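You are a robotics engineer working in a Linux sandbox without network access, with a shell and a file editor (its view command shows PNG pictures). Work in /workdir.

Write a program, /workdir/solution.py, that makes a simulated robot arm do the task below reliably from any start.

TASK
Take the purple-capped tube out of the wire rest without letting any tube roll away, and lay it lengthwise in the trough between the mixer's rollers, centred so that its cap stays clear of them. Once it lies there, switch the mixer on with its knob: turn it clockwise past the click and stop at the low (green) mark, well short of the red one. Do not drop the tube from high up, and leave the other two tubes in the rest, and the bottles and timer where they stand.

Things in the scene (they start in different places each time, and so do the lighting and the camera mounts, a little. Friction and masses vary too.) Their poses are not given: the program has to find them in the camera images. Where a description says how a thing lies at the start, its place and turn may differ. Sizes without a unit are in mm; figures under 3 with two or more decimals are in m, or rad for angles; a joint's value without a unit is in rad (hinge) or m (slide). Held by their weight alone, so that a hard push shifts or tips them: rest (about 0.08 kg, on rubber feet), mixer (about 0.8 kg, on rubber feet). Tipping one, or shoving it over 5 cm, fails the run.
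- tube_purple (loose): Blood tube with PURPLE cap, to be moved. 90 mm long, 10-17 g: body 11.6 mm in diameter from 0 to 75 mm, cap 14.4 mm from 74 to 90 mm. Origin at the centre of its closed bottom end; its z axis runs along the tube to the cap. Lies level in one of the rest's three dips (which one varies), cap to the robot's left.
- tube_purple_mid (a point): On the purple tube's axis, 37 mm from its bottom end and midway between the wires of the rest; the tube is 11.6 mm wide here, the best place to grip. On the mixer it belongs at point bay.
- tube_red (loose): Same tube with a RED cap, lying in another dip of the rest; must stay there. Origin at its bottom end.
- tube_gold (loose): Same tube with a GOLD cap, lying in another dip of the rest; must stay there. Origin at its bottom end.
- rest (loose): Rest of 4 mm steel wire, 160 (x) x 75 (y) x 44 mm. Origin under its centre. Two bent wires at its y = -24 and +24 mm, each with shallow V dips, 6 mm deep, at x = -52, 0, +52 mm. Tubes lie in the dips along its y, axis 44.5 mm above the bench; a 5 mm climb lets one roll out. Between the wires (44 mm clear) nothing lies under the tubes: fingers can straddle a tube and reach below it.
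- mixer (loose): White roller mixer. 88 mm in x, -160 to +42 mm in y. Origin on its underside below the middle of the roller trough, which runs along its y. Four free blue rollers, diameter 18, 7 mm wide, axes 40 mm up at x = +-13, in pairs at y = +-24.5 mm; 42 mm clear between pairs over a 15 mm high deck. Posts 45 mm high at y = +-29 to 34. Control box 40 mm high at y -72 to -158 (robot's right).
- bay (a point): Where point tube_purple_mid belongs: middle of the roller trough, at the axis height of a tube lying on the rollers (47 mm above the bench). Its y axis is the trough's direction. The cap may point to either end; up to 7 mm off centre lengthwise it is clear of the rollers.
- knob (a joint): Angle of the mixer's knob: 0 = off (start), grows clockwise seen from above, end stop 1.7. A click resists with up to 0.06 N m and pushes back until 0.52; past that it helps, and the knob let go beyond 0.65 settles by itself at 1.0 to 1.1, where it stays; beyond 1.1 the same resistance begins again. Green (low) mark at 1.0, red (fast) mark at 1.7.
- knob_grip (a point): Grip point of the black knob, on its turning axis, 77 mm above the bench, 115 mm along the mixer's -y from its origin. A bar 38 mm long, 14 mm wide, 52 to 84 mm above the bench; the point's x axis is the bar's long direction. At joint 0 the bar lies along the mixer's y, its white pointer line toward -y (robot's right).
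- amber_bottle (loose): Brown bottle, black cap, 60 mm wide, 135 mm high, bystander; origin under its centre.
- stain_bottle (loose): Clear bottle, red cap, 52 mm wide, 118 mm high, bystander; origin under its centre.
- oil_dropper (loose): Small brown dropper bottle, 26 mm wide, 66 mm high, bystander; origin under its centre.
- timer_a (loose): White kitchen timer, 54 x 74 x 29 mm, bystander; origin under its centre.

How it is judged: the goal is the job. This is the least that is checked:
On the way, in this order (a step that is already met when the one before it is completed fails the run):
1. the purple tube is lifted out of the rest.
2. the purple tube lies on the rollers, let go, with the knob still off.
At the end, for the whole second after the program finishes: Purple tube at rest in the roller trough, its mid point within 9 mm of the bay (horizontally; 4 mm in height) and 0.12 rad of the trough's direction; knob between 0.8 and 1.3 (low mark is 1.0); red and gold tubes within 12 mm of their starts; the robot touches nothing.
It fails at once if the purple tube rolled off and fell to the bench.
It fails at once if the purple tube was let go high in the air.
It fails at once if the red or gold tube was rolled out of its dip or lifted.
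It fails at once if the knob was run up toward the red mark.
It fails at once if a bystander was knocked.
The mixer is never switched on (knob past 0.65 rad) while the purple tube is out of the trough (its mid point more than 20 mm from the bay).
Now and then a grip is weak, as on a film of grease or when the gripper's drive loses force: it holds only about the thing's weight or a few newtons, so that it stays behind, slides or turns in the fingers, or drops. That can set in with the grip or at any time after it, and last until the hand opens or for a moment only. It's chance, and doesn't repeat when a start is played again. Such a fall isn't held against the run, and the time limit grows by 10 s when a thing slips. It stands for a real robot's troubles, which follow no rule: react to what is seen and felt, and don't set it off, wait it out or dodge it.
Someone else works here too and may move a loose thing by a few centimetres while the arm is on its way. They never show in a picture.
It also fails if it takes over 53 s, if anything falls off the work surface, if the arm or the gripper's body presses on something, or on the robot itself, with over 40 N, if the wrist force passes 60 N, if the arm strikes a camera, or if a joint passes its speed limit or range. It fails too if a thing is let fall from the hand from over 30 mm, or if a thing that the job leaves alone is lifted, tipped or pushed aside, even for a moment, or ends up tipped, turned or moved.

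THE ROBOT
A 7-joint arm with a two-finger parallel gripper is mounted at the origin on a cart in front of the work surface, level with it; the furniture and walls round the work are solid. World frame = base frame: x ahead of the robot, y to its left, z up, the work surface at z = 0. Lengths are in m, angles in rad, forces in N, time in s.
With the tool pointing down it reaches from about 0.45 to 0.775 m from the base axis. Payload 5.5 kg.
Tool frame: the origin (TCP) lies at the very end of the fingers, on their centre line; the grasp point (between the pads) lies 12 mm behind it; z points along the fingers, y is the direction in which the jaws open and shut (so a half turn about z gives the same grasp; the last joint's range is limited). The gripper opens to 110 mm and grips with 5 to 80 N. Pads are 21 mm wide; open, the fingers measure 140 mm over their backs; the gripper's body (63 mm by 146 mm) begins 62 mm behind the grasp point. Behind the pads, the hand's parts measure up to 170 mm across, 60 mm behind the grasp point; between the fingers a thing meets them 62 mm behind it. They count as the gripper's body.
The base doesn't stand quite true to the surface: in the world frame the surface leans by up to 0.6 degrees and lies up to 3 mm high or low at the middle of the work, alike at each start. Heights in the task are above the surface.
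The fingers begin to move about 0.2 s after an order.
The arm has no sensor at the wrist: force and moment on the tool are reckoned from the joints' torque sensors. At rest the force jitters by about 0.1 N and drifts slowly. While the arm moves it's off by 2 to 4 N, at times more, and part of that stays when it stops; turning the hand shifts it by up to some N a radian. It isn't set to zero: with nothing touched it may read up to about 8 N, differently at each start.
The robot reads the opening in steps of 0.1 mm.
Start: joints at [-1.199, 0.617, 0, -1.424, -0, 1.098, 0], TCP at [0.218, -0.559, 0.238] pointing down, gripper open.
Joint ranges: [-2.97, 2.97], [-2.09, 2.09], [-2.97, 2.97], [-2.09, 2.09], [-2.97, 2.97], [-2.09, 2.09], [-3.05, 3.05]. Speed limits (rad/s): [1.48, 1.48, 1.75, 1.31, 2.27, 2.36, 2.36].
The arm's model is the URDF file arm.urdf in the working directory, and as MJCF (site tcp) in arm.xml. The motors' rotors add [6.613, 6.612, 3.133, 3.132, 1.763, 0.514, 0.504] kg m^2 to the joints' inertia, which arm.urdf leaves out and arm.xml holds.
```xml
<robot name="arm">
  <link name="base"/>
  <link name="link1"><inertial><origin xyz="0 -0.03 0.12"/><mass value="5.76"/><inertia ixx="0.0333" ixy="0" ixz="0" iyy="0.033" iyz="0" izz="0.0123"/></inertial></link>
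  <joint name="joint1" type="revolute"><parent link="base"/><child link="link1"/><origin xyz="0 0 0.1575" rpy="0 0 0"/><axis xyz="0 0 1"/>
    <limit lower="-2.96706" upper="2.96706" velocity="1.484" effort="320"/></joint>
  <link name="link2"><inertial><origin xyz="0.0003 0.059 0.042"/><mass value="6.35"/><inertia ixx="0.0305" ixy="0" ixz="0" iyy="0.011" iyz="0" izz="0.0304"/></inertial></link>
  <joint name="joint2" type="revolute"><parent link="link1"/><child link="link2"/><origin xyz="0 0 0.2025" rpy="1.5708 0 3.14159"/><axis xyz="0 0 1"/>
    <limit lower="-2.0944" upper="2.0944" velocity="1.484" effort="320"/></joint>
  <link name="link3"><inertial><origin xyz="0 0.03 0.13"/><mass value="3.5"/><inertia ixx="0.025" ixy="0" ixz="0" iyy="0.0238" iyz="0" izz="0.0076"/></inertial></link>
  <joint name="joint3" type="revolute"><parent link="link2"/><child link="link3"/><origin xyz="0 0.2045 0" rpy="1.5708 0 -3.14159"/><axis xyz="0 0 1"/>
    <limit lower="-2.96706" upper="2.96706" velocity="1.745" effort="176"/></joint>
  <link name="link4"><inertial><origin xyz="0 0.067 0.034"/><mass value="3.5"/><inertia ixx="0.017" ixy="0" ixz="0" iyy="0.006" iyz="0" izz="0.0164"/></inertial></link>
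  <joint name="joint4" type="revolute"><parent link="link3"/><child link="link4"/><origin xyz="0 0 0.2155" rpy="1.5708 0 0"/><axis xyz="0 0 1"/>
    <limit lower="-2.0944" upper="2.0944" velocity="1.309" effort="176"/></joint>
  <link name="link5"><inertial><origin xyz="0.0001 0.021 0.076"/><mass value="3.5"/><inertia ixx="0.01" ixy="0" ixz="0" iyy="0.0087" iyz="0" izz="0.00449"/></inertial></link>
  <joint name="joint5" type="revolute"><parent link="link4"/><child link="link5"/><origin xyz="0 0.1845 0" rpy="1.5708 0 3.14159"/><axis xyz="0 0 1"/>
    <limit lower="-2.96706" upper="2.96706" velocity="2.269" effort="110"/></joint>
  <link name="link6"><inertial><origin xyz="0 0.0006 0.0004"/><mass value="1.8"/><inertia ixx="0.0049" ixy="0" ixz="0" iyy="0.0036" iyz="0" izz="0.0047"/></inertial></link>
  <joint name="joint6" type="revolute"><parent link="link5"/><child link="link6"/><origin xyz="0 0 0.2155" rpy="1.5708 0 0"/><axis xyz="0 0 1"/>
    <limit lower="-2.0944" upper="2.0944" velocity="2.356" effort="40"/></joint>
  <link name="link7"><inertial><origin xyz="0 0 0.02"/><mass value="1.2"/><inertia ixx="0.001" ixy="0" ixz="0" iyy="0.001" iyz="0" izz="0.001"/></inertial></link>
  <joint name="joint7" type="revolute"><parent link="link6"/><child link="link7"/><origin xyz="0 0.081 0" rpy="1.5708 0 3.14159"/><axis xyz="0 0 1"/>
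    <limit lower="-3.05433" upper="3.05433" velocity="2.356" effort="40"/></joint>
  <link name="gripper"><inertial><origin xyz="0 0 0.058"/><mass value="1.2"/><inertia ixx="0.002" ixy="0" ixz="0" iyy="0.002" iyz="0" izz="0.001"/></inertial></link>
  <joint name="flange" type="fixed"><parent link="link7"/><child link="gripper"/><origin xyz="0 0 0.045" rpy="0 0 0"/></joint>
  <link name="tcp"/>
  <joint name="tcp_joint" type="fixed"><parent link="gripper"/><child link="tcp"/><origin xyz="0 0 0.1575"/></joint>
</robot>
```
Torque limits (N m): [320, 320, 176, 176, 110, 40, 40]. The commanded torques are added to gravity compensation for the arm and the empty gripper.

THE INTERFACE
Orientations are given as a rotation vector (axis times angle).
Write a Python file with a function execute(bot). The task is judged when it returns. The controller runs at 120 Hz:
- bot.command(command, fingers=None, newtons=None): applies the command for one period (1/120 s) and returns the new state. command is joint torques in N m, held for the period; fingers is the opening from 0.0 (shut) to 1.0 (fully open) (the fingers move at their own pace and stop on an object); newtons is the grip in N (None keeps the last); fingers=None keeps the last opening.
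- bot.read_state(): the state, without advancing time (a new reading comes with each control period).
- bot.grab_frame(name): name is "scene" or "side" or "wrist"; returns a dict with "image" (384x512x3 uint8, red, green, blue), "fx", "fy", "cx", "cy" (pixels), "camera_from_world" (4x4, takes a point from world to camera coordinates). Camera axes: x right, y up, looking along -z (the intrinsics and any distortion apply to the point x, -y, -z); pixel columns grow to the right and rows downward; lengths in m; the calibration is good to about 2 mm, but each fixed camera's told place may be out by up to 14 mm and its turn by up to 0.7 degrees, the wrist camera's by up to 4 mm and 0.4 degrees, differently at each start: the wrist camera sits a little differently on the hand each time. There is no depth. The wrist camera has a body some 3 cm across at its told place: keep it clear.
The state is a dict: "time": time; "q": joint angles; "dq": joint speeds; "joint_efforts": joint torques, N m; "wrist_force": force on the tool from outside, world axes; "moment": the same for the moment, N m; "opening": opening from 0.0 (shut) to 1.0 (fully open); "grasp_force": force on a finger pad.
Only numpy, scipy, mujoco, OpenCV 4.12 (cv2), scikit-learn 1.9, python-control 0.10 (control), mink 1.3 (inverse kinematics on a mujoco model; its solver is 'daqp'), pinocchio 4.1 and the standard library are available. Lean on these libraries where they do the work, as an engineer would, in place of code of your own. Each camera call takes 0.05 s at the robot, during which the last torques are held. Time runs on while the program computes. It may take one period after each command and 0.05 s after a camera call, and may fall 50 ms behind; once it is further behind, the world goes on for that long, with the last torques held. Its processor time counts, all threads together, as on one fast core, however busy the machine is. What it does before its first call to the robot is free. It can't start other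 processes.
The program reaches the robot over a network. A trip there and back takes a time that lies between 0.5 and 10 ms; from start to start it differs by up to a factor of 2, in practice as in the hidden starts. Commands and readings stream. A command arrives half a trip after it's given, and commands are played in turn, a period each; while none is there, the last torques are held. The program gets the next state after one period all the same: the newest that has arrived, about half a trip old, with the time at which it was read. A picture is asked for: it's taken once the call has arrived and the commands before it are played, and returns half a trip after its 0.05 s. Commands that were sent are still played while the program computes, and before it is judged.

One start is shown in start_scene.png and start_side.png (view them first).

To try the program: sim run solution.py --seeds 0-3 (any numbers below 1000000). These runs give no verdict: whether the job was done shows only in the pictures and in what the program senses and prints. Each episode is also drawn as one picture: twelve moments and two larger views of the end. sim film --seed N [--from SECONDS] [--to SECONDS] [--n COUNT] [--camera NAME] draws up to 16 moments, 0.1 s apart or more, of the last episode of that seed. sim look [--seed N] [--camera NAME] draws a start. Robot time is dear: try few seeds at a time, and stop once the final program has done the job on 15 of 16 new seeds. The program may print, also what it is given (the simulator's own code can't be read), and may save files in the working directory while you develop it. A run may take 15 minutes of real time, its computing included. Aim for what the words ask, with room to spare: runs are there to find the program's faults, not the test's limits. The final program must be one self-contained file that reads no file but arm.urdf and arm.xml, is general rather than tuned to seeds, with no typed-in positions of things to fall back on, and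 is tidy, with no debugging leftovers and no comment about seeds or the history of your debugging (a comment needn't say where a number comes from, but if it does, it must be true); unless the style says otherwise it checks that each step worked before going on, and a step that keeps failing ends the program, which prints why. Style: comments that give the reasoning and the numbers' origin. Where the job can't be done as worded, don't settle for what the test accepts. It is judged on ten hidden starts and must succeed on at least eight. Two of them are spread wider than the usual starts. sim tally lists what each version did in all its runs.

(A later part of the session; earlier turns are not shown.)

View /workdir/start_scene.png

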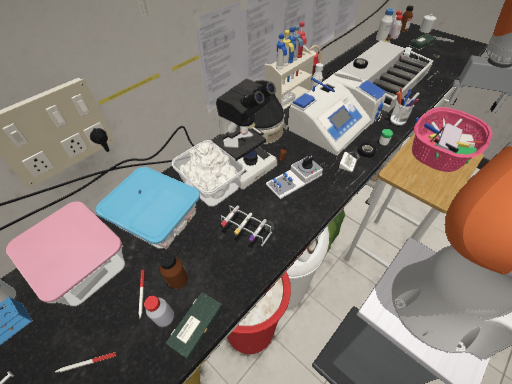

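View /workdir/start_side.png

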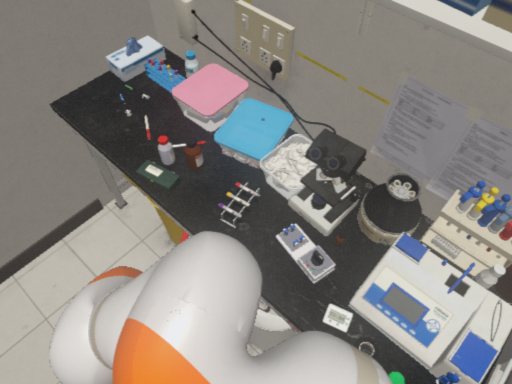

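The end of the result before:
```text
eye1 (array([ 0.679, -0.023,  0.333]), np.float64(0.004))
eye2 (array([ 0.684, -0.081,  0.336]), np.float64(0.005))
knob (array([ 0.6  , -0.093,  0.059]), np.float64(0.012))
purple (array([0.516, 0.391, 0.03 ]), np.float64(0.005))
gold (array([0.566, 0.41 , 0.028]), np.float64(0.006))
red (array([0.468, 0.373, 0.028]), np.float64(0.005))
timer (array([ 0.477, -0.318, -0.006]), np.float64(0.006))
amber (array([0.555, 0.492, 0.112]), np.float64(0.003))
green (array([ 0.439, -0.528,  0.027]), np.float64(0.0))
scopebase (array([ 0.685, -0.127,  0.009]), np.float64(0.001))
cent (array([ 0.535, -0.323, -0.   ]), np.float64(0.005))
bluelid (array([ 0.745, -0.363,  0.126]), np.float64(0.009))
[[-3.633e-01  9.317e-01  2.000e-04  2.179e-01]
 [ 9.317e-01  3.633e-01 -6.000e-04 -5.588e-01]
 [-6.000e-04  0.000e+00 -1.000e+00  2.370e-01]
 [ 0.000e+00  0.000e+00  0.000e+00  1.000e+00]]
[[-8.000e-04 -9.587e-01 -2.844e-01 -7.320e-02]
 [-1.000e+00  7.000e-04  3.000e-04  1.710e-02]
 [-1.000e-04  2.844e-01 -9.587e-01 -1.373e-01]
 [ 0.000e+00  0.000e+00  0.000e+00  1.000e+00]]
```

```bash
cd /workdir; mkdir -p data; cat > arm_dev.py <<'E'
import numpy as np, mujoco, mink, pickle, time
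from scipy.spatial.transform import Rotation as Rot
DT=1/120
def down(yaw): 
    c,s=np.cos(yaw),np.sin(yaw)
    return np.array([[c,s,0],[s,-c,0],[0,0,-1.]])
class Arm:
    def __init__(s,bot):
        s.bot=bot
        s.m=mujoco.MjModel.from_xml_path('arm.xml'); s.m.opt.gravity[:]=0
        s.d=mujoco.MjData(s.m); s.cfg=mink.Configuration(s.m)
        s.task=mink.FrameTask('tcp','site',1.0,0.3)
        s.post=mink.PostureTask(s.m,cost=[0,0,3e-2,0,0,0,0]); s.post.set_target(np.zeros(7))
        s.lim=[mink.ConfigurationLimit(s.m)]
        s.M=np.zeros((7,7)); s.I=np.zeros(7); s.f=1.0; s.n=20; s.log=[]
        s.st=bot.read_state(); s.q=s.st['q'].copy()
        s.p,s.R=s.fk(s.q)
    def fk(s,q):
        s.d.qpos[:]=q; mujoco.mj_kinematics(s.m,s.d); return s.d.site_xpos[0].copy(),s.d.site_xmat[0].reshape(3,3).copy()
    def ik(s,p,R,q,n=3):
        s.cfg.update(q); s.task.set_target(mink.SE3.from_rotation_and_translation(mink.SO3.from_matrix(R),p))
        for i in range(n): s.cfg.integrate_inplace(mink.solve_ik(s.cfg,[s.task,s.post],1.0,'daqp',damping=1e-6,limits=s.lim),1.0)
        return s.cfg.q.copy()
    def step(s,q,dq,ddq):
        st=s.st; s.d.qpos[:]=st['q']; s.d.qvel[:]=dq; mujoco.mj_forward(s.m,s.d)
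        e=q-st['q']; wn=22
        s.I+=wn*wn*5*e*DT
        a=ddq+wn*wn*e+2*0.85*wn*(dq-st['dq'])+s.I
        tau=np.zeros(7); mujoco.mj_mulM(s.m,s.d,tau,a); tau+=s.d.qfrc_bias
        s.log.append(np.r_[st['time'],q,dq,st['q'],st['dq'],tau,st['wrist_force'],st['moment'],st['opening'],st['grasp_force'],s.fk(st['q'])[0]-s.fk(q)[0]])
        s.st=s.bot.command(tau,s.f,s.n)
    def hold(s,T):
        for i in range(int(T/DT)): s.step(s.q,np.zeros(7),np.zeros(7))
    def move(s,p,R,T):
        n=int(T/DT); p0,R0=s.p,s.R; w=Rot.from_matrix(R@R0.T).as_rotvec(); p=np.array(p,float)
        qa=qb=s.q
        for i in range(1,n+2):
            u=min(i/n,1); u=u**3*(10-15*u+6*u*u)
            qc=s.ik(p0+u*(p-p0),Rot.from_rotvec(u*w).as_matrix()@R0,qb,2)
            s.step(qb,(qc-qa)/2/DT,(qc-2*qb+qa)/DT**2); qa,qb=qb,qc
        s.q=qb; s.p,s.R=p,R
    def snap(s,name='wrist'):
        f=s.bot.grab_frame(name); f['q']=s.st['q']; f['tool']=s.fk(s.st['q']); f['t']=s.st['time']; f['open']=s.st['opening']; f['name']=name; return f
E
cat arm_dev.py - > p1.py <<'E'
def execute(bot):
    a=Arm(bot); F=[]
    a.hold(0.1); F+=[a.snap('scene'),a.snap('side')]
    t=time.process_time()
    a.move([0.47,-0.12,0.29],down(-np.pi/2),2.4); print('cpu',(time.process_time()-t)/288)
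    a.hold(0.3); F.append(a.snap())
    for y in (0.02,0.16,0.30):
        a.move([0.50,y,0.29],down(-np.pi/2),0.9); a.hold(0.3); F.append(a.snap())
    a.f=0.35
    a.move([0.53,0.22,0.17],down(-np.pi/2),0.9); a.hold(0.3); F.append(a.snap())
    a.f=0.105
    a.move([0.53,0.0,0.15],down(-np.pi/2),1.2); a.hold(0.3); F.append(a.snap())
    a.f=0.0
    a.move([0.53,-0.12,0.15],down(-np.pi/2),1.0); a.hold(0.3); F.append(a.snap())
    pickle.dump((F,np.array(a.log)),open('data/p1_%d.pkl'%(time.time()*1000%1e9),'wb'))
E
sim run p1.py --seeds 1-2; ls data
```

```text
seed 1: ran (12.32 s)
  peaks (forces smoothed over 0.04 s; joint_speed as a share of its limit): {'wrist_N': 2.49, 'joint_speed': 0.59}
  printed:
    cpu 0.0007502331111111111
seed 2: ran (12.3 s)
  peaks (forces smoothed over 0.04 s; joint_speed as a share of its limit): {'wrist_N': 2.5, 'joint_speed': 0.59}; upsets: ['mixer was moved 19 mm at 8.7 s']
  printed:
    cpu 0.0007819765520833336
seed 1 drawn, picture: /workdir/pics/film_3_1.png
seed 2 drawn, picture: /workdir/pics/film_3_2.png
2 run
p1_221731753.pkl
p1_221731831.pkl
```

```bash
cd /workdir; cat > show.py <<'E'
import pickle,sys,cv2,numpy as np,glob
import matplotlib
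E
python -c "import matplotlib" ; python - <<'E'
import pickle,glob,cv2,numpy as np
np.set_printoptions(precision=4,suppress=True,linewidth=160)
rows=[]
for fn in sorted(glob.glob('data/p1*')):
    F,L=pickle.load(open(fn,'rb'))
    ims=[f['image'][...,::-1] for f in F[1:]]
    rows+=[np.hstack(ims[:4]),np.hstack(ims[4:])]
    for f in F[2:5]:
        T=np.eye(4);T[:3,3],T[:3,:3]=f['tool'];print((np.linalg.inv(T)@np.linalg.inv(f['camera_from_world']))[:3].ravel(),f['fx'],f['cx'],f['cy'])
    for r in L[::30]: print(round(r[0],2),(r[-3:]*1000).round(2),r[29:36].round(1),r[36:39].round(1),r[42:44])
cv2.imwrite('m.png',np.vstack(rows))
E
```

View /workdir/m.png

View /workdir/pics/film_3_1.png

```text
[-0.0008 -0.9587 -0.2844 -0.0732 -1.      0.0007  0.0003  0.0171 -0.0001  0.2844 -0.9587 -0.1373] 419.4939224410272 251.39665925031323 191.41098513677116
[-0.0007 -0.9587 -0.2845 -0.0732 -1.      0.0006  0.0003  0.017  -0.0001  0.2845 -0.9587 -0.1372] 419.4939224410272 251.39665925031323 191.41098513677116
[-0.0007 -0.9587 -0.2844 -0.0732 -1.      0.0007  0.0003  0.017  -0.0001  0.2844 -0.9587 -0.1372] 419.4939224410272 251.39665925031323 191.41098513677116
0.0 [0. 0. 0.] [-0.3 -0.2 -0.2  0.2 -0.1 -0.  -0. ] [-0.2 -0.7 -5.2] [1.0005 0.    ]
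0.37 [-0.05 -0.05  0.01] [ 3.9 -3.8  1.  -2.5  0.2 -0.1 -0.7] [ 0.3 -2.2 -5.4] [1.0005 0.    ]
0.62 [-0.01 -0.05  0.01] [ 7.2 -6.   1.  -3.6  0.2 -0.  -1.2] [ 1.1 -1.3 -5.6] [1.0005 0.    ]
0.87 [-0.02 -0.06  0.01] [ 9.5 -5.1  1.3 -2.5  0.1  0.  -1.3] [-1.1 -2.7 -5.9] [1.0005 0.    ]
1.12 [-0.05 -0.04 -0.01] [ 9.7 -1.5  0.7 -0.1  0.2  0.2 -0.9] [-0.5 -2.  -5. ] [1.0005 0.    ]
1.37 [-0.02 -0.01  0.  ] [ 6.1  3.1  0.   2.2 -0.1  0.2 -0.5] [-0.4  0.8 -6. ] [1.0005 0.    ]
1.62 [-0.01  0.03 -0.04] [-0.4  4.7 -0.8  2.7 -0.1  0.1 -0.1] [-2.4  2.7 -6.3] [1.0005 0.    ]
1.87 [-0.01  0.01 -0.01] [-5.5  2.5 -1.2  1.1 -0.1  0.1  0.3] [-2.2  0.8 -5.8] [1.0005 0.    ]
2.12 [-0.03  0.05 -0.03] [-7.5 -0.2 -1.4 -0.7 -0.2 -0.   0.6] [-3.   1.9 -4.9] [1.0005 0.    ]
2.37 [-0.03  0.02 -0.02] [-5.9 -1.  -1.1 -1.3 -0.1 -0.1  0.6] [-2.3  1.6 -5.9] [1.0005 0.    ]
2.62 [-0.03  0.    0.01] [ 0.7  0.5  0.2 -0.  -0.1 -0.  -0.1] [-3.7  1.3 -7.3] [1.0005 0.    ]
2.87 [-0.    0.01 -0.01] [ 0.6 -0.5  0.2 -0.1 -0.  -0.   0. ] [-3.2  1.1 -6.4] [1.0005 0.    ]
3.18 [ 0.01 -0.    0.01] [18.3  0.8  2.7  0.2  0.3  0.   1.2] [-2.9 -2.8 -4.9] [1.0005 0.    ]
3.42 [ 0.    0.13 -0.03] [ 1.3  2.5 -0.2  2.1 -0.1  0.1  0.2] [-3.4 -1.  -5.5] [1.0005 0.    ]
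3.68 [-0.01 -0.06 -0.03] [-15.6  -2.9  -2.5  -2.1  -0.3   0.   -0.9] [-2.2  2.6 -6.2] [1.0005 0.    ]
3.92 [-0.02 -0.09  0.05] [-0.3 -0.1  0.  -0.   0.1 -0.  -0. ] [-3.7  1.3 -3.9] [1.0005 0.    ]
4.18 [ 0.01  0.05 -0.03] [ 0.4 -0.2  0.2 -0.2 -0.   0.   0. ] [-3.3  0.7 -4.1] [1.0005 0.    ]
4.48 [-0.02  0.05 -0.01] [17.4  2.3  2.7  1.8  0.4  0.   1. ] [-3.1 -1.7 -6.4] [1.0005 0.    ]
4.73 [ 0.    0.08 -0.01] [-2.6  2.1 -0.7  1.5 -0.1  0.1 -0.1] [-2.7  1.3 -4.6] [1.0005 0.    ]
4.98 [ 0.   -0.05 -0.02] [-14.7  -4.9  -2.4  -3.1  -0.2  -0.   -0.8] [-2.3  3.5 -5.3] [1.0005 0.    ]
5.23 [-0.04  0.02 -0.03] [-0.7 -0.3 -0.3  0.2 -0.  -0.  -0. ] [-3.5  0.2 -4.9] [1.0005 0.    ]
5.54 [-0.06  0.09 -0.05] [5.3 2.  0.6 1.5 0.  0.1 0.3] [-4.2  0.1 -5. ] [1.0005 0.    ]
5.79 [-0.02  0.04  0.01] [13.2  7.2  2.3  4.5  0.3  0.1  0.8] [-4.  -0.6 -5.7] [1.0005 0.    ]
6.04 [0.01 0.05 0.01] [-5.9 -1.1 -1.3 -0.6 -0.2  0.1 -0.3] [-4.1  2.4 -6. ] [1.0005 0.    ]
6.29 [ 0.03 -0.1   0.  ] [-11.2  -8.1  -2.1  -4.9  -0.2  -0.1  -0.6] [-1.9  1.2 -5.7] [1.0005 0.    ]
6.54 [-0.04  0.09 -0.02] [-0.4 -0.1 -0.1  0.1  0.1 -0.  -0. ] [-4.2  0.  -5.9] [1.0005 0.    ]
6.86 [0.05 0.15 0.09] [-7.3  5.6 -1.2 -5.1 -0.1 -0.8 -0.4] [-4.2  2.1 -4.4] [1.0005 0.    ]
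7.11 [-0.06 -0.1  -0.06] [-7.1  8.  -0.8 -2.9 -0.  -0.8 -0.5] [-4.2  2.8 -3.5] [0.7366 0.    ]
7.36 [-0.02 -0.   -0.  ] [ 5.  -4.6  1.   3.7  0.2  0.5  0.3] [-2.3  1.3 -6. ] [0.3526 0.    ]
7.61 [0.03 0.05 0.06] [ 6.6 -8.   1.2  2.2  0.2  0.6  0.3] [-2.7 -0.  -6.5] [0.3502 0.    ]
7.86 [ 0.04 -0.05 -0.1 ] [-0.1 -0.3 -0.   0.1  0.  -0.   0. ] [-3.9  1.3 -6.1] [0.3502 0.    ]
8.17 [-0.03  0.12 -0.01] [-10.7  -2.8  -1.7  -3.2  -0.2  -0.2  -0.6] [-3.3  2.1 -5.8] [0.3502 0.    ]
8.42 [ 0.01 -0.04 -0.01] [-13.8  -1.2  -2.   -2.8  -0.1  -0.1  -0.9] [-1.5  2.2 -6.4] [0.1249 0.    ]
8.67 [-0.01 -0.07 -0.01] [-2.1  2.7  0.4  1.8  0.   0.1 -0.3] [-3.1  1.6 -4.9] [0.1051 0.    ]
8.92 [ 0.02  0.03 -0.01] [11.8  0.5  2.2  1.6  0.2  0.1  0.6] [-2.8 -0.9 -5.9] [0.1051 0.    ]
9.17 [-0.03  0.09 -0.02] [ 8.  -0.8  1.2  0.4  0.   0.   0.5] [-3.5 -2.3 -5.8] [0.1051 0.    ]
9.42 [-0.03 -0.09 -0.02] [-0.1 -0.1 -0.   0.1  0.1  0.   0. ] [-4.1  0.3 -5.9] [0.1051 0.    ]
9.72 [0.02 0.07 0.  ] [-9.8 -0.1 -1.8  0.1 -0.1  0.  -0.5] [-2.9  2.2 -4.6] [0.1051 0.    ]
9.98 [-0.03 -0.05 -0.01] [-8.7  1.3 -1.1  1.3 -0.1  0.1 -0.6] [-2.1  1.  -5.4] [0.007 0.   ]
10.22 [0. 0. 0.] [5.1 0.5 0.8 0.2 0.1 0.1 0.2] [-3.1  0.3 -4.8] [0.0047 0.    ]
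10.48 [0.   0.02 0.02] [10.2 -1.6  1.8 -1.5  0.1 -0.   0.5] [-4.8 -0.1 -7. ] [0.0047 0.    ]
10.72 [-0.03 -0.04 -0.01] [ 0.3 -0.1 -0.3 -0.1 -0.1 -0.   0. ] [-2.9  1.4 -5.5] [0.0047 0.    ]
[-0.0007 -0.9587 -0.2844 -0.0732 -1.      0.0007  0.0003  0.0171 -0.0001  0.2844 -0.9587 -0.1373] 419.4939224410272 251.39665925031323 191.41098513677116
[-0.0008 -0.9587 -0.2844 -0.0732 -1.      0.0007  0.0003  0.0171 -0.      0.2844 -0.9587 -0.1373] 419.4939224410272 251.39665925031323 191.41098513677116
[-0.0008 -0.9587 -0.2844 -0.0732 -1.      0.0007  0.0004  0.017  -0.0001  0.2844 -0.9587 -0.1373] 419.4939224410272 251.39665925031323 191.41098513677116
0.0 [0. 0. 0.] [ 0.3  0.1 -0.2 -0.2 -0.1 -0.  -0. ] [ 0.  -4.5 -1.5] [1.0005 0.    ]
0.37 [ 0.08  0.01 -0.03] [ 3.6 -3.6  0.4 -2.3 -0.  -0.  -0.6] [ 0.6 -3.9 -2.6] [1.0005 0.    ]
0.62 [ 0.07 -0.    0.01] [ 7.5 -5.5  1.1 -3.6  0.1 -0.  -1.2] [ 1.  -5.4 -2. ] [1.0005 0.    ]
0.87 [-0.05 -0.03 -0.01] [ 9.9 -4.8  1.4 -2.3  0.2  0.  -1.3] [ 0.8 -3.2 -2.1] [1.0005 0.    ]
1.12 [ 0.04 -0.03  0.03] [ 9.1 -1.3  0.5 -0.4  0.   0.2 -0.9] [ 2.9 -0.4 -2. ] [1.0005 0.    ]
1.37 [-0.04 -0.01 -0.03] [ 6.   3.2 -0.1  2.2  0.   0.2 -0.5] [ 2.2  2.4 -0.5] [1.0005 0.    ]
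1.62 [-0.01 -0.    0.  ] [-0.1  4.8 -0.5  2.7 -0.1  0.1 -0.1] [ 0.8  6.5 -1.1] [1.0005 0.    ]
1.87 [-0.03 -0.05  0.01] [-5.6  2.7 -1.1  1.1 -0.2  0.   0.3] [-0.2  6.6 -1.3] [1.0005 0.    ]
2.12 [-0.    0.07  0.  ] [-7.9  0.5 -1.5 -0.8 -0.1 -0.   0.6] [-3.4  5.7 -1.9] [1.0005 0.    ]
2.37 [-0.01  0.04  0.01] [-6.3 -1.2 -1.2 -1.2 -0.1 -0.1  0.6] [-4.1  6.8 -2.1] [1.0005 0.    ]
2.62 [0.   0.01 0.01] [ 0.6  0.6  0.1  0.   0.   0.  -0. ] [-5.2  6.5 -2.4] [1.0005 0.    ]
2.87 [-0.01 -0.   -0.03] [ 0.2 -0.2 -0.1  0.2  0.  -0.  -0. ] [-5.6  6.6 -2.5] [1.0005 0.    ]
3.18 [-0.01 -0.07  0.02] [18.8  0.3  2.8  0.2  0.2  0.   1.2] [-4.8  3.1 -0.3] [1.0005 0.    ]
3.42 [ 0.    0.09 -0.  ] [ 1.7  2.6  0.   1.9 -0.   0.1  0.2] [-5.1  7.1 -2.1] [1.0005 0.    ]
3.68 [ 0.02 -0.04 -0.  ] [-15.6  -3.4  -2.5  -2.2  -0.3   0.   -0.9] [-4.8  8.3 -2.8] [1.0005 0.    ]
3.92 [-0.02 -0.11  0.02] [ 0.1  0.1 -0.1 -0.   0.  -0.   0. ] [-4.9  6.7 -1.6] [1.0005 0.    ]
4.18 [-0.01  0.09 -0.01] [-0.3 -0.4 -0.1  0.   0.1 -0.   0. ] [-5.4  6.8 -1.8] [1.0005 0.    ]
4.48 [0.02 0.07 0.06] [16.7  2.8  2.4  1.5  0.3  0.   1.1] [-3.3  3.6 -1.9] [1.0005 0.    ]
4.73 [ 0.    0.07 -0.01] [-3.1  1.6 -0.8  1.3 -0.1  0.1 -0.1] [-3.7  6.7 -1.3] [1.0005 0.    ]
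4.98 [ 0.03 -0.05 -0.02] [-14.2  -5.2  -2.5  -2.8  -0.4  -0.   -0.8] [-5.3  6.9 -1.1] [1.0005 0.    ]
5.23 [ 0.02  0.06 -0.  ] [-0.8 -0.7 -0.  -0.1  0.   0.  -0. ] [-3.9  7.8 -0.1] [1.0005 0.    ]
5.54 [-0.02  0.08  0.02] [5.1 2.7 0.3 1.3 0.  0.  0.3] [-4.1  7.  -0.1] [1.0005 0.    ]
5.79 [-0.01  0.07 -0.02] [12.8  7.2  2.   4.5  0.2  0.2  0.8] [-4.4  4.2 -1.1] [1.0005 0.    ]
6.04 [-0.03  0.08 -0.03] [-6.3 -1.3 -1.4 -0.5 -0.1  0.2 -0.3] [-3.5  7.3 -2. ] [1.0005 0.    ]
6.29 [-0.02 -0.1  -0.01] [-11.6  -8.   -2.1  -4.8  -0.3  -0.1  -0.6] [-5.6  9.  -1.8] [1.0005 0.    ]
6.54 [0.02 0.07 0.04] [-0.  -0.3 -0.  -0.3 -0.   0.  -0. ] [-4.4  5.6 -1.8] [1.0005 0.    ]
6.86 [-0.01  0.1   0.1 ] [-7.3  5.1 -1.3 -4.9 -0.3 -0.7 -0.4] [-3.8  7.4 -0.1] [1.0005 0.    ]
7.11 [-0.02 -0.11 -0.07] [-7.3  8.4 -0.8 -3.2  0.  -0.8 -0.5] [-5.6  8.3 -0. ] [0.7366 0.    ]
7.36 [ 0.   -0.04 -0.03] [ 5.  -4.8  0.8  3.8  0.1  0.5  0.3] [-5.   4.9 -2. ] [0.3526 0.    ]
7.61 [0.05 0.12 0.09] [ 6.1 -7.2  0.9  2.  -0.   0.5  0.3] [-4.1  6.5 -3.8] [0.3502 0.    ]
7.86 [ 0.06 -0.03 -0.07] [0.4 0.4 0.3 0.  0.1 0.  0. ] [-2.9  6.1 -0.6] [0.3502 0.    ]
8.18 [-0.    0.13 -0.04] [-10.   -3.8  -1.7  -3.3  -0.1  -0.2  -0.5] [-2.9  7.8 -0.1] [0.3502 0.    ]
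8.43 [-0.02 -0.12 -0.04] [-14.6  -1.6  -2.   -2.6  -0.2  -0.2  -0.8] [-5.9  7.7 -2. ] [0.1249 0.    ]
8.68 [-0.02 -0.04 -0.01] [-1.8  2.5  0.5  1.9  0.1  0.1 -0.3] [-4.7  5.8 -1.5] [0.1051 0.    ]
8.93 [ 0.01  0.02 -0.01] [12.3  0.4  2.3  1.5  0.2  0.1  0.6] [-3.1  5.1 -2.2] [0.1051 0.    ]
9.18 [-0.03  0.07 -0.01] [ 7.5 -0.2  1.2  0.1  0.1  0.   0.5] [-3.9  5.2 -1.2] [0.1051 0.    ]
9.43 [-0.01 -0.09 -0.01] [ 0.3 -0.1  0.   0.2 -0.   0.   0. ] [-4.6  7.3 -1.3] [0.1051 0.    ]
9.74 [-0.01  0.11 -0.03] [-10.5   0.1  -1.7  -0.1  -0.1   0.   -0.6] [-4.8  8.5 -0.3] [0.1051 0.    ]
9.99 [ 0.03 -0.02  0.  ] [-9.5  1.  -1.4  1.  -0.2  0.1 -0.6] [-4.8  7.9 -2.4] [0.007 0.   ]
10.24 [-0.05 -0.02 -0.03] [4.9 0.  1.1 0.7 0.  0.  0.3] [-4.9  6.5 -1.6] [0.0047 0.    ]
10.49 [0.02 0.05 0.01] [ 9.8 -1.2  1.7 -1.5  0.1 -0.1  0.5] [-4.   6.4 -0.2] [0.0047 0.    ]
10.74 [ 0.03 -0.04  0.01] [ 0.2 -0.2  0.1 -0.2  0.1 -0.   0. ] [-3.5  6.5 -2.5] [0.0047 0.    ]
```

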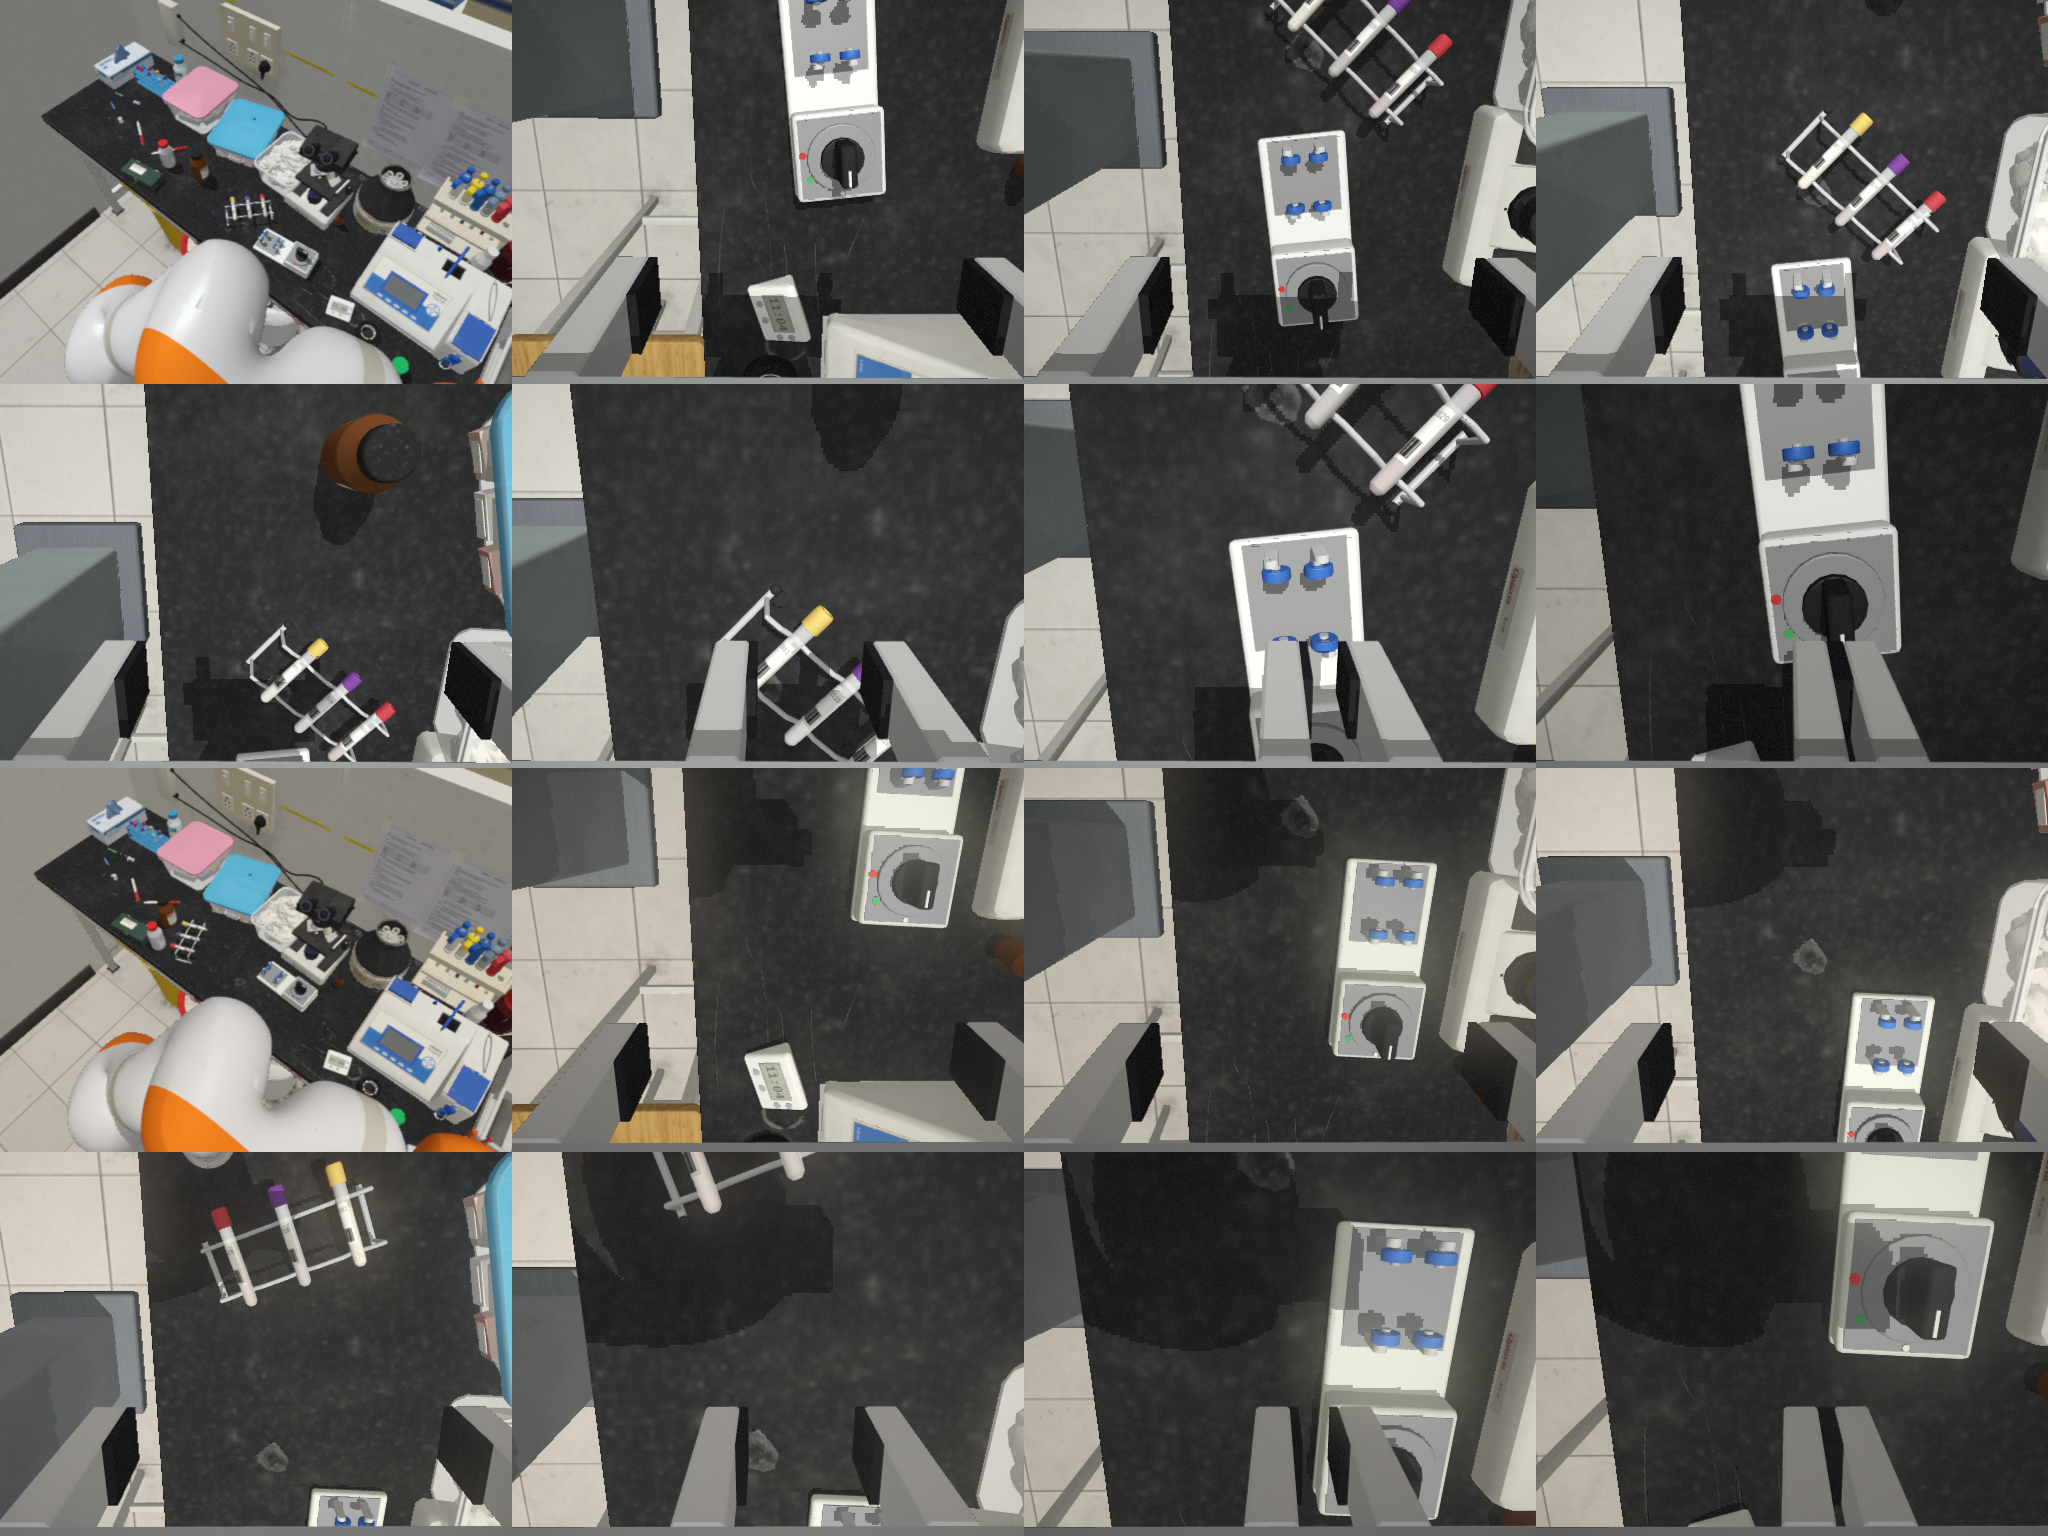

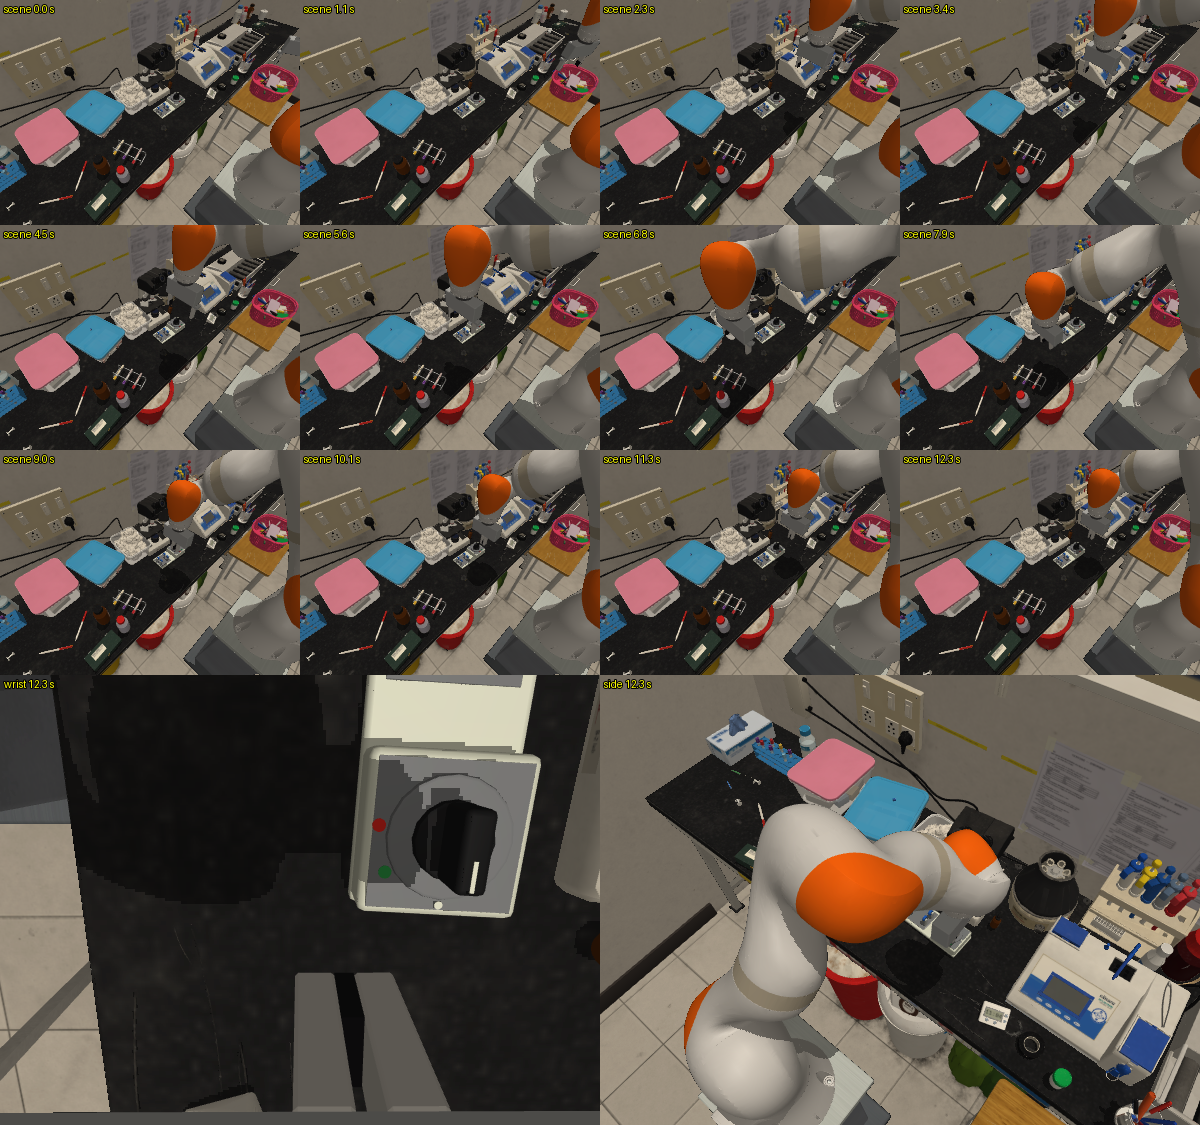

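```bash
cd /workdir; python - <<'E'
import pickle,glob,cv2,numpy as np
D=[pickle.load(open(fn,'rb'))[0] for fn in sorted(glob.glob('data/p1*'))]
def z(f,x,y,w=160,h=130,k=3): return cv2.resize(f['image'][y:y+h,x:x+w,::-1],None,fx=k,fy=k,interpolation=cv2.INTER_NEAREST)
rows=[np.hstack([z(F[3],40,245),z(F[3],352,245),z(F[6],160,245),z(F[6],320,245)]) for F in D]
rows.append(np.hstack([z(D[0][7],210,150),z(D[0][8],215,150),z(D[1][8],300,75),z(D[1][7],320,75)]))
cv2.imwrite('m.png',np.vstack(rows))
f=D[0][3];T=np.eye(4);T[:3,3],T[:3,:3]=f['tool'];C=f['camera_from_world']@T
for p in [(-.0105,.055,0),(-.0105,-.055,0),(.0105,.055,0),(.0105,-.055,0),(-.0105,.055,-.024),(-.0105,-.055,-.024)]:
    c=C@np.r_[p,1];print(p,f['cx']+f['fx']*c[0]/-c[2],f['cy']-f['fy']*c[1]/-c[2])
E
```

View /workdir/m.png

```text
(-0.0105, 0.055, 0) 144.62640192685848 250.4471636414044
(-0.0105, -0.055, 0) 453.4678085856541 250.62903986306023
(0.0105, 0.055, 0) 148.69227484682767 302.5368803732431
(0.0105, -0.055, 0) 445.660524932801 302.7002862563362
(-0.0105, 0.055, -0.024) 125.19745881956524 283.85613007113295
(-0.0105, -0.055, -0.024) 490.25594657661526 284.06205927862953
```

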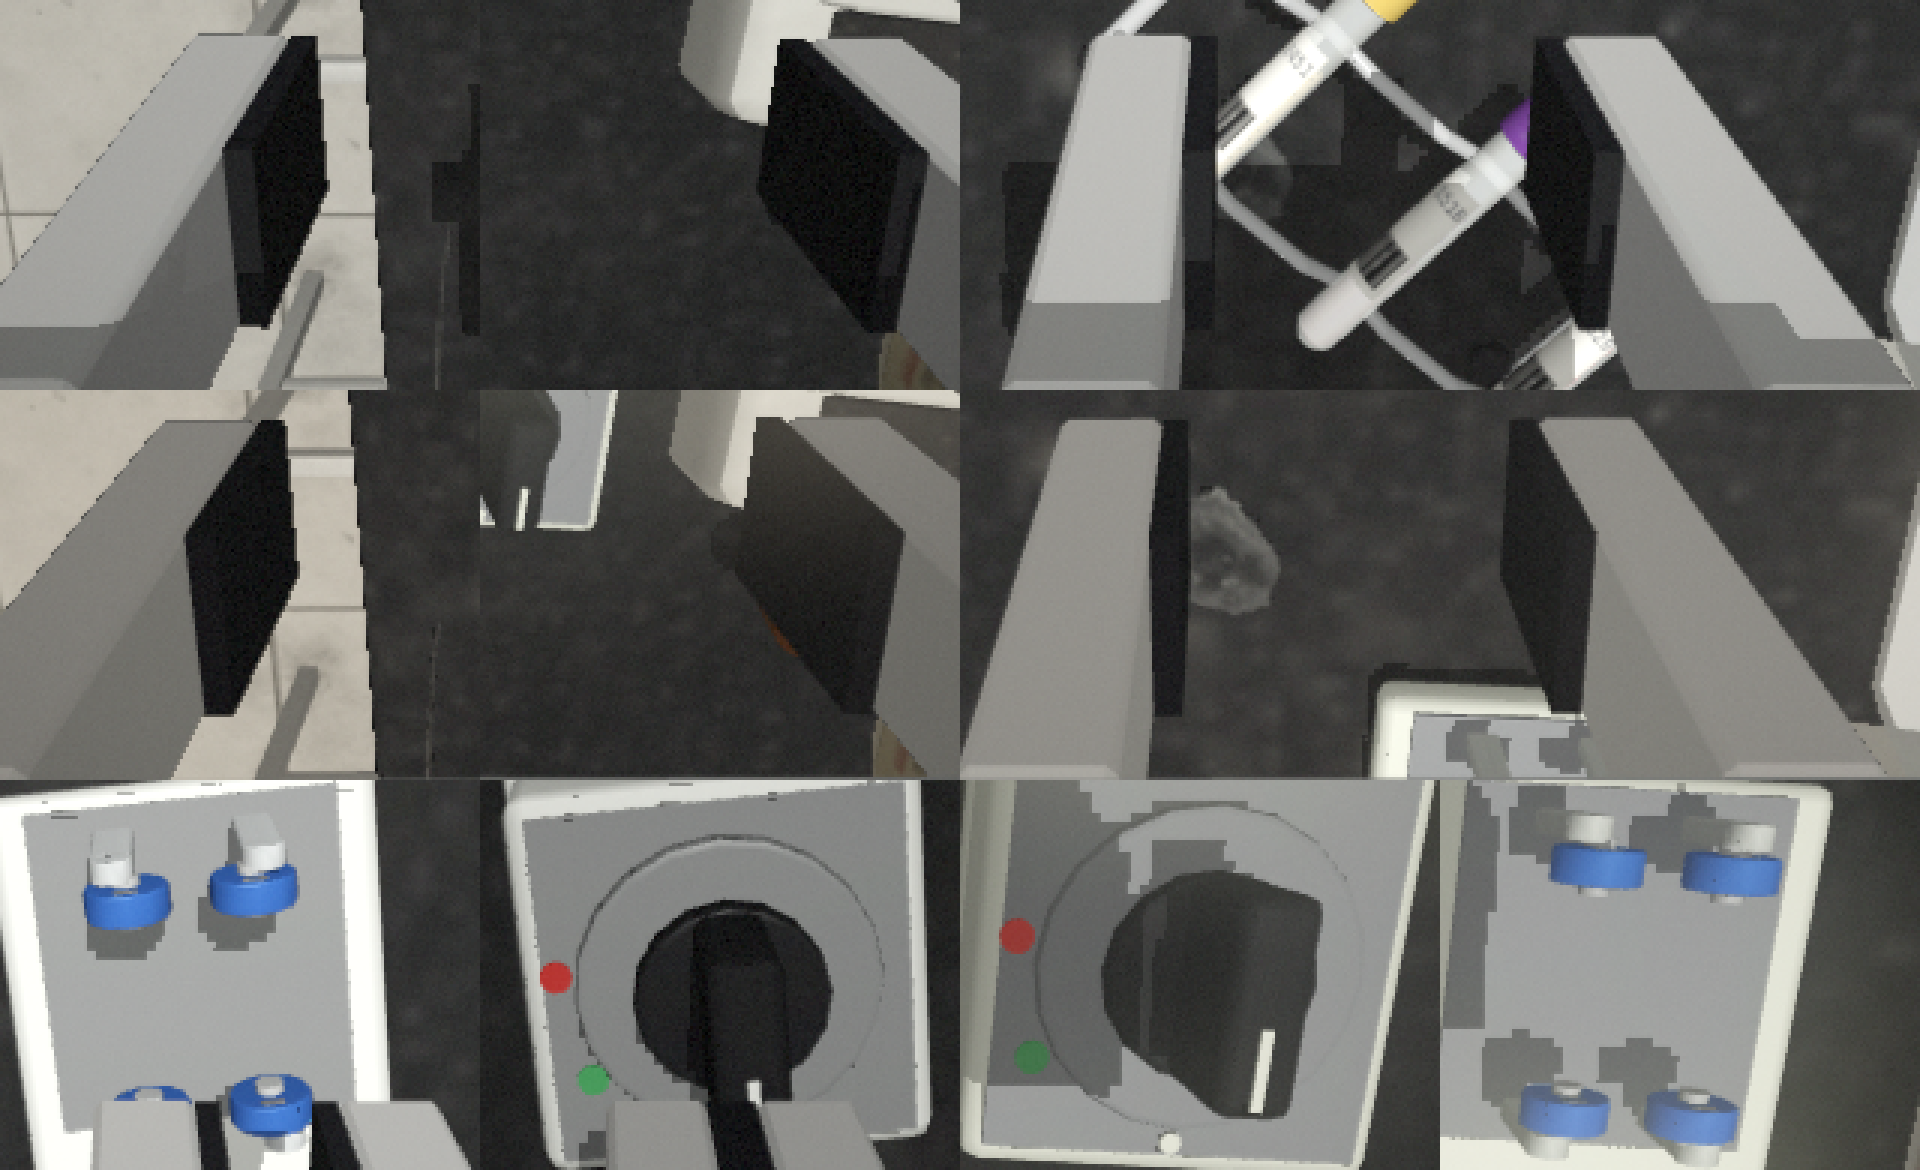

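```bash
cd /workdir; cat > fit0.py <<'E'
import pickle,glob,cv2,numpy as np
from scipy.optimize import least_squares
from scipy.spatial.transform import Rotation as Rot
np.set_printoptions(precision=3,suppress=True,linewidth=160)
D=[pickle.load(open(fn,'rb'))[0] for fn in sorted(glob.glob('data/p1*'))]
f=D[0][3];T=np.eye(4);T[:3,3],T[:3,:3]=f['tool'];C=f['camera_from_world']@T
# (seed idx, opening, side, x sign, back?, top?, zoom px, crop origin, panel offset)
O=[]
def add(i,w,s,org,off,pts):
    for (xs,b,t),p in pts.items(): O.append((i,w,s,xs,b,t,(np.array(p)-off)/3+org-0.5))
add(0,110,1,(40,245),(0,0),{(-1,0,0):(317,36),(-1,1,0):(289,36),(-1,1,1):(225,150),(1,1,1):(241,326),(1,0,1):(268,326),(1,0,0):(328,186)})
add(0,110,-1,(352,245),(480,0),{(-1,0,0):(780,39),(-1,1,0):(806,39),(-1,1,1):(928,152),(1,1,1):(895,332),(1,0,1):(870,332),(1,0,0):(757,188)})
add(0,38.5,1,(160,245),(960,0),{(-1,1,0):(1191,36),(-1,1,1):(1183,150),(1,1,1):(1185,328)})
add(0,38.5,-1,(320,245),(1440,0),{(-1,0,0):(1536,37),(-1,1,0):(1563,37),(-1,1,1):(1623,151),(1,1,1):(1609,329),(1,0,1):(1578,329)})
add(1,110,1,(40,245),(0,390),{(-1,0,0):(286,420),(-1,1,0):(258,420),(-1,1,1):(186,537),(1,1,1):(205,716),(1,0,1):(234,716),(1,0,0):(298,574)})
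add(1,110,-1,(352,245),(480,390),{(-1,0,0):(757,417),(-1,1,0):(783,417),(-1,1,1):(905,532),(1,1,1):(873,713)})
add(1,38.5,1,(160,245),(960,390),{(-1,0,0):(1188,420),(-1,1,0):(1162,420),(-1,1,1):(1150,535),(1,1,1):(1154,716),(1,0,1):(1183,716)})
add(1,38.5,-1,(320,245),(1440,390),{(-1,0,0):(1510,418),(-1,1,0):(1537,418),(-1,1,1):(1596,533),(1,1,1):(1582,713),(1,0,1):(1552,713),(1,0,0):(1500,572)})
def res(x):
    a,t,L,z0=x[:4];r=[]
    for i,w,s,xs,b,tp,uv in O:
        k=x[4+6*i:10+6*i]
        p=np.array([xs*a,s*(w/2+b*t),-z0-tp*L])/1000
        c=Rot.from_rotvec(np.radians(k[3:])).apply((C@np.r_[p,1])[:3])+k[:3]/1000
        r+=list((np.array([f['cx']+f['fx']*c[0]/-c[2],f['cy']-f['fy']*c[1]/-c[2]])-uv)/0.4)
    return np.r_[r,x[4:]/np.tile([2,2,2,.2,.2,.2],2),z0/0.3]
s=least_squares(res,np.r_[10.5,3,24,0,np.zeros(12)]);print(s.x,np.sqrt(np.mean(s.fun**2)))
for F in D:
  for k in (3,4,5,7,8):
    im=F[k]['image'];h=cv2.cvtColor(im,cv2.COLOR_RGB2HSV)
    m=((h[...,1]>70)&(h[...,2]>45)).astype(np.uint8);n,l,st,c=cv2.connectedComponentsWithStats(m)
    for j in range(1,n):
        if 25<st[j,4]<1500: print(k,c[j].round(),st[j,4],np.percentile(h[l==j],[10,50,90],axis=0).T.ravel())
E
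python fit0.py
```

```text
[10.402  2.853 26.365  0.01  -0.535 -2.219 -1.19   0.    -0.151 -0.12  -3.185 -1.661  0.531  0.18   0.151  0.195] 1.0198705343860255
3 [374.   4.] 195 [137.  138.  139.  121.  142.  147.   76.4 131.  155. ]
3 [416.  45.] 392 [178.  179.  179.  133.1 167.  174.   86.  184.  205. ]
3 [294. 157.] 171 [108. 109. 110. 122. 173. 180. 139. 176. 202.]
3 [266. 160.] 170 [108.  109.  110.  113.4 172.  180.  139.9 178.5 202.1]
3 [298. 206.] 170 [108.  109.  110.  138.6 174.  181.1 143.9 171.  201. ]
3 [271. 209.] 173 [108.  109.  110.  118.2 174.  181.  143.  174.  200. ]
3 [257. 289.] 37 [  1.    1.    1.   91.6 171.  180.  171.2 206.  208. ]
3 [265. 308.] 34 [ 66.   67.   68.   79.3 133.  140.   98.6 108.  110.7]
3 [495. 368.] 62 [11.1 14.  19.  72.1 83.5 97.  70.  74.  78. ]
4 [506.  21.] 82 [ 4.  6.  7. 76. 86. 92. 86. 89. 94.]
4 [325. 123.] 324 [ 22.  23.  23. 120. 129. 138. 138. 234. 252.]
4 [362. 164.] 300 [138.  139.  139.  113.9 135.  140.  115.9 167.  182. ]
4 [399. 200.] 298 [178.  179.  179.  139.  160.5 168.  137.7 207.5 226.3]
4 [289. 290.] 169 [108.  109.  110.  115.8 170.  177.2 145.8 175.  215. ]
4 [265. 293.] 166 [108.  109.  110.  102.  170.  177.  135.  164.5 213. ]
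4 [293. 330.] 181 [109. 110. 111. 113. 175. 182. 105. 113. 139.]
4 [269. 332.] 185 [109.  110.  111.  104.2 175.  183.  105.  115.  139. ]
4 [494. 368.] 281 [113. 114. 116.  92. 105. 115.  68.  71.  74.]
5 [487. 182.] 179 [  5.    6.    7.   76.8  85.   91.   94.  100.  156.2]
5 [318. 264.] 286 [ 22.   23.   23.  121.  129.  141.5 142.  232.  251. ]
5 [351. 297.] 270 [138.  139.  139.  116.9 136.  140.  100.9 162.5 180. ]
5 [385. 327.] 269 [178.  179.  179.  143.  162.  169.  118.2 203.  222. ]
7 [461.   5.] 192 [178.  179.  179.  161.1 169.  175.   96.  162.  200.9]
7 [294. 187.] 410 [108.  109.  110.  138.9 171.  179.  152.9 189.  215. ]
7 [252. 191.] 411 [108. 109. 110. 133. 171. 178. 156. 189. 215.]
7 [489. 196.] 44 [ 2.   4.   6.  74.  82.5 98.8 81.3 85.  88. ]
7 [300. 259.] 429 [108.  109.  110.  133.8 173.  180.  141.8 167.  212. ]
7 [267. 254.] 44 [109.  109.  111.  104.6 161.5 180.  152.6 158.  163. ]
8 [308.  64.] 417 [109. 109. 110. 149. 178. 188. 114. 158. 181.]
8 [262.  69.] 407 [109.  109.  110.  154.6 178.  187.  117.  159.  182. ]
8 [240. 216.] 95 [  0.    1.    1.  131.8 184.  188.  161.  182.  184. ]
8 [252. 250.] 85 [ 67.   67.   67.  114.4 135.  138.  141.  154.  155.6]
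3 [361. 113.] 160 [108.  109.  110.  104.9 135.  140.  133.  187.  207. ]
3 [389. 115.] 170 [108.  109.  110.   94.8 135.  140.  128.9 182.5 205. ]
3 [354. 166.] 138 [108.  109.  110.   74.7 110.  116.  141.7 190.  210.3]
3 [382. 168.] 140 [108.  109.  110.   77.  111.  120.  140.9 193.  209. ]
3 [321. 248.] 39 [  1.    2.    2.  117.6 159.  163.  174.6 226.  229. ]
3 [324. 270.] 33 [ 66.   66.   66.   88.2 117.  121.  169.2 185.  186. ]
3 [451. 327.] 46 [ 10.   12.   13.   82.5 135.  168.5  49.   56.5  69. ]
3 [491. 368.] 46 [11.  14.  19.5 71.5 80.  92.  84.  87.  93. ]
4 [506.  23.] 180 [  5.    6.    7.   82.   91.   96.  104.  107.  172.5]
4 [507.  60.] 56 [  5.    6.    7.   86.5  91.   95.  105.  107.  109. ]
4 [351. 255.] 157 [108. 109. 110.  97. 128. 137. 134. 187. 220.]
4 [376. 256.] 160 [108.  109.  110.   92.9 126.5 137.  133.  184.  218. ]
4 [344. 298.] 161 [108. 109. 110.  90. 122. 139. 132. 169. 220.]
4 [370. 299.] 159 [108.  109.  110.   85.8 110.  135.  133.  166.  218. ]
4 [315. 366.] 33 [  1.    1.    2.  103.2 165.  170.  178.2 234.  238. ]
5 [335.  21.] 409 [ 21.   22.   23.  116.8 131.  137.  131.  222.  238. ]
5 [277.  43.] 341 [139. 140. 141. 101. 114. 128.  94. 106. 154.]
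5 [221.  66.] 361 [  0. 179. 179. 124. 155. 161. 101. 143. 149.]
5 [478. 165.] 29 [  4.    5.    6.   71.   73.   74.2 115.  126.  128. ]
5 [486. 178.] 48 [  5.    6.    6.   72.   75.   78.  116.7 136.  202. ]
5 [487. 204.] 36 [  4.    5.    6.   71.   75.   79.5 112.  115.  120.5]
5 [343. 370.] 90 [108.  108.  109.  124.9 161.5 172.1 123.  129.  180. ]
5 [364. 370.] 82 [108.  109.  109.  110.2 160.5 169.9 121.  125.  153.3]
7 [372. 103.] 415 [108. 109. 110. 115. 144. 148. 126. 184. 203.]
7 [417. 106.] 423 [108.  109.  110.  113.2 140.  144.  125.  181.  200. ]
7 [361. 186.] 372 [109. 109. 110.  76. 110. 119. 127. 185. 207.]
7 [404. 188.] 383 [109. 109. 110.  75. 110. 122. 126. 184. 204.]
7 [494. 366.] 470 [ 10.  11.  13.  94. 112. 125.  58.  64.  67.]
8 [319. 127.] 116 [  1.    2.    2.  124.5 163.  167.  133.5 148.  149. ]
8 [324. 167.] 101 [ 64.  65.  65.  85. 109. 113. 110. 116. 118.]
8 [507. 233.] 219 [ 10.  12.  14. 130. 151. 173.  49.  52.  55.]
```

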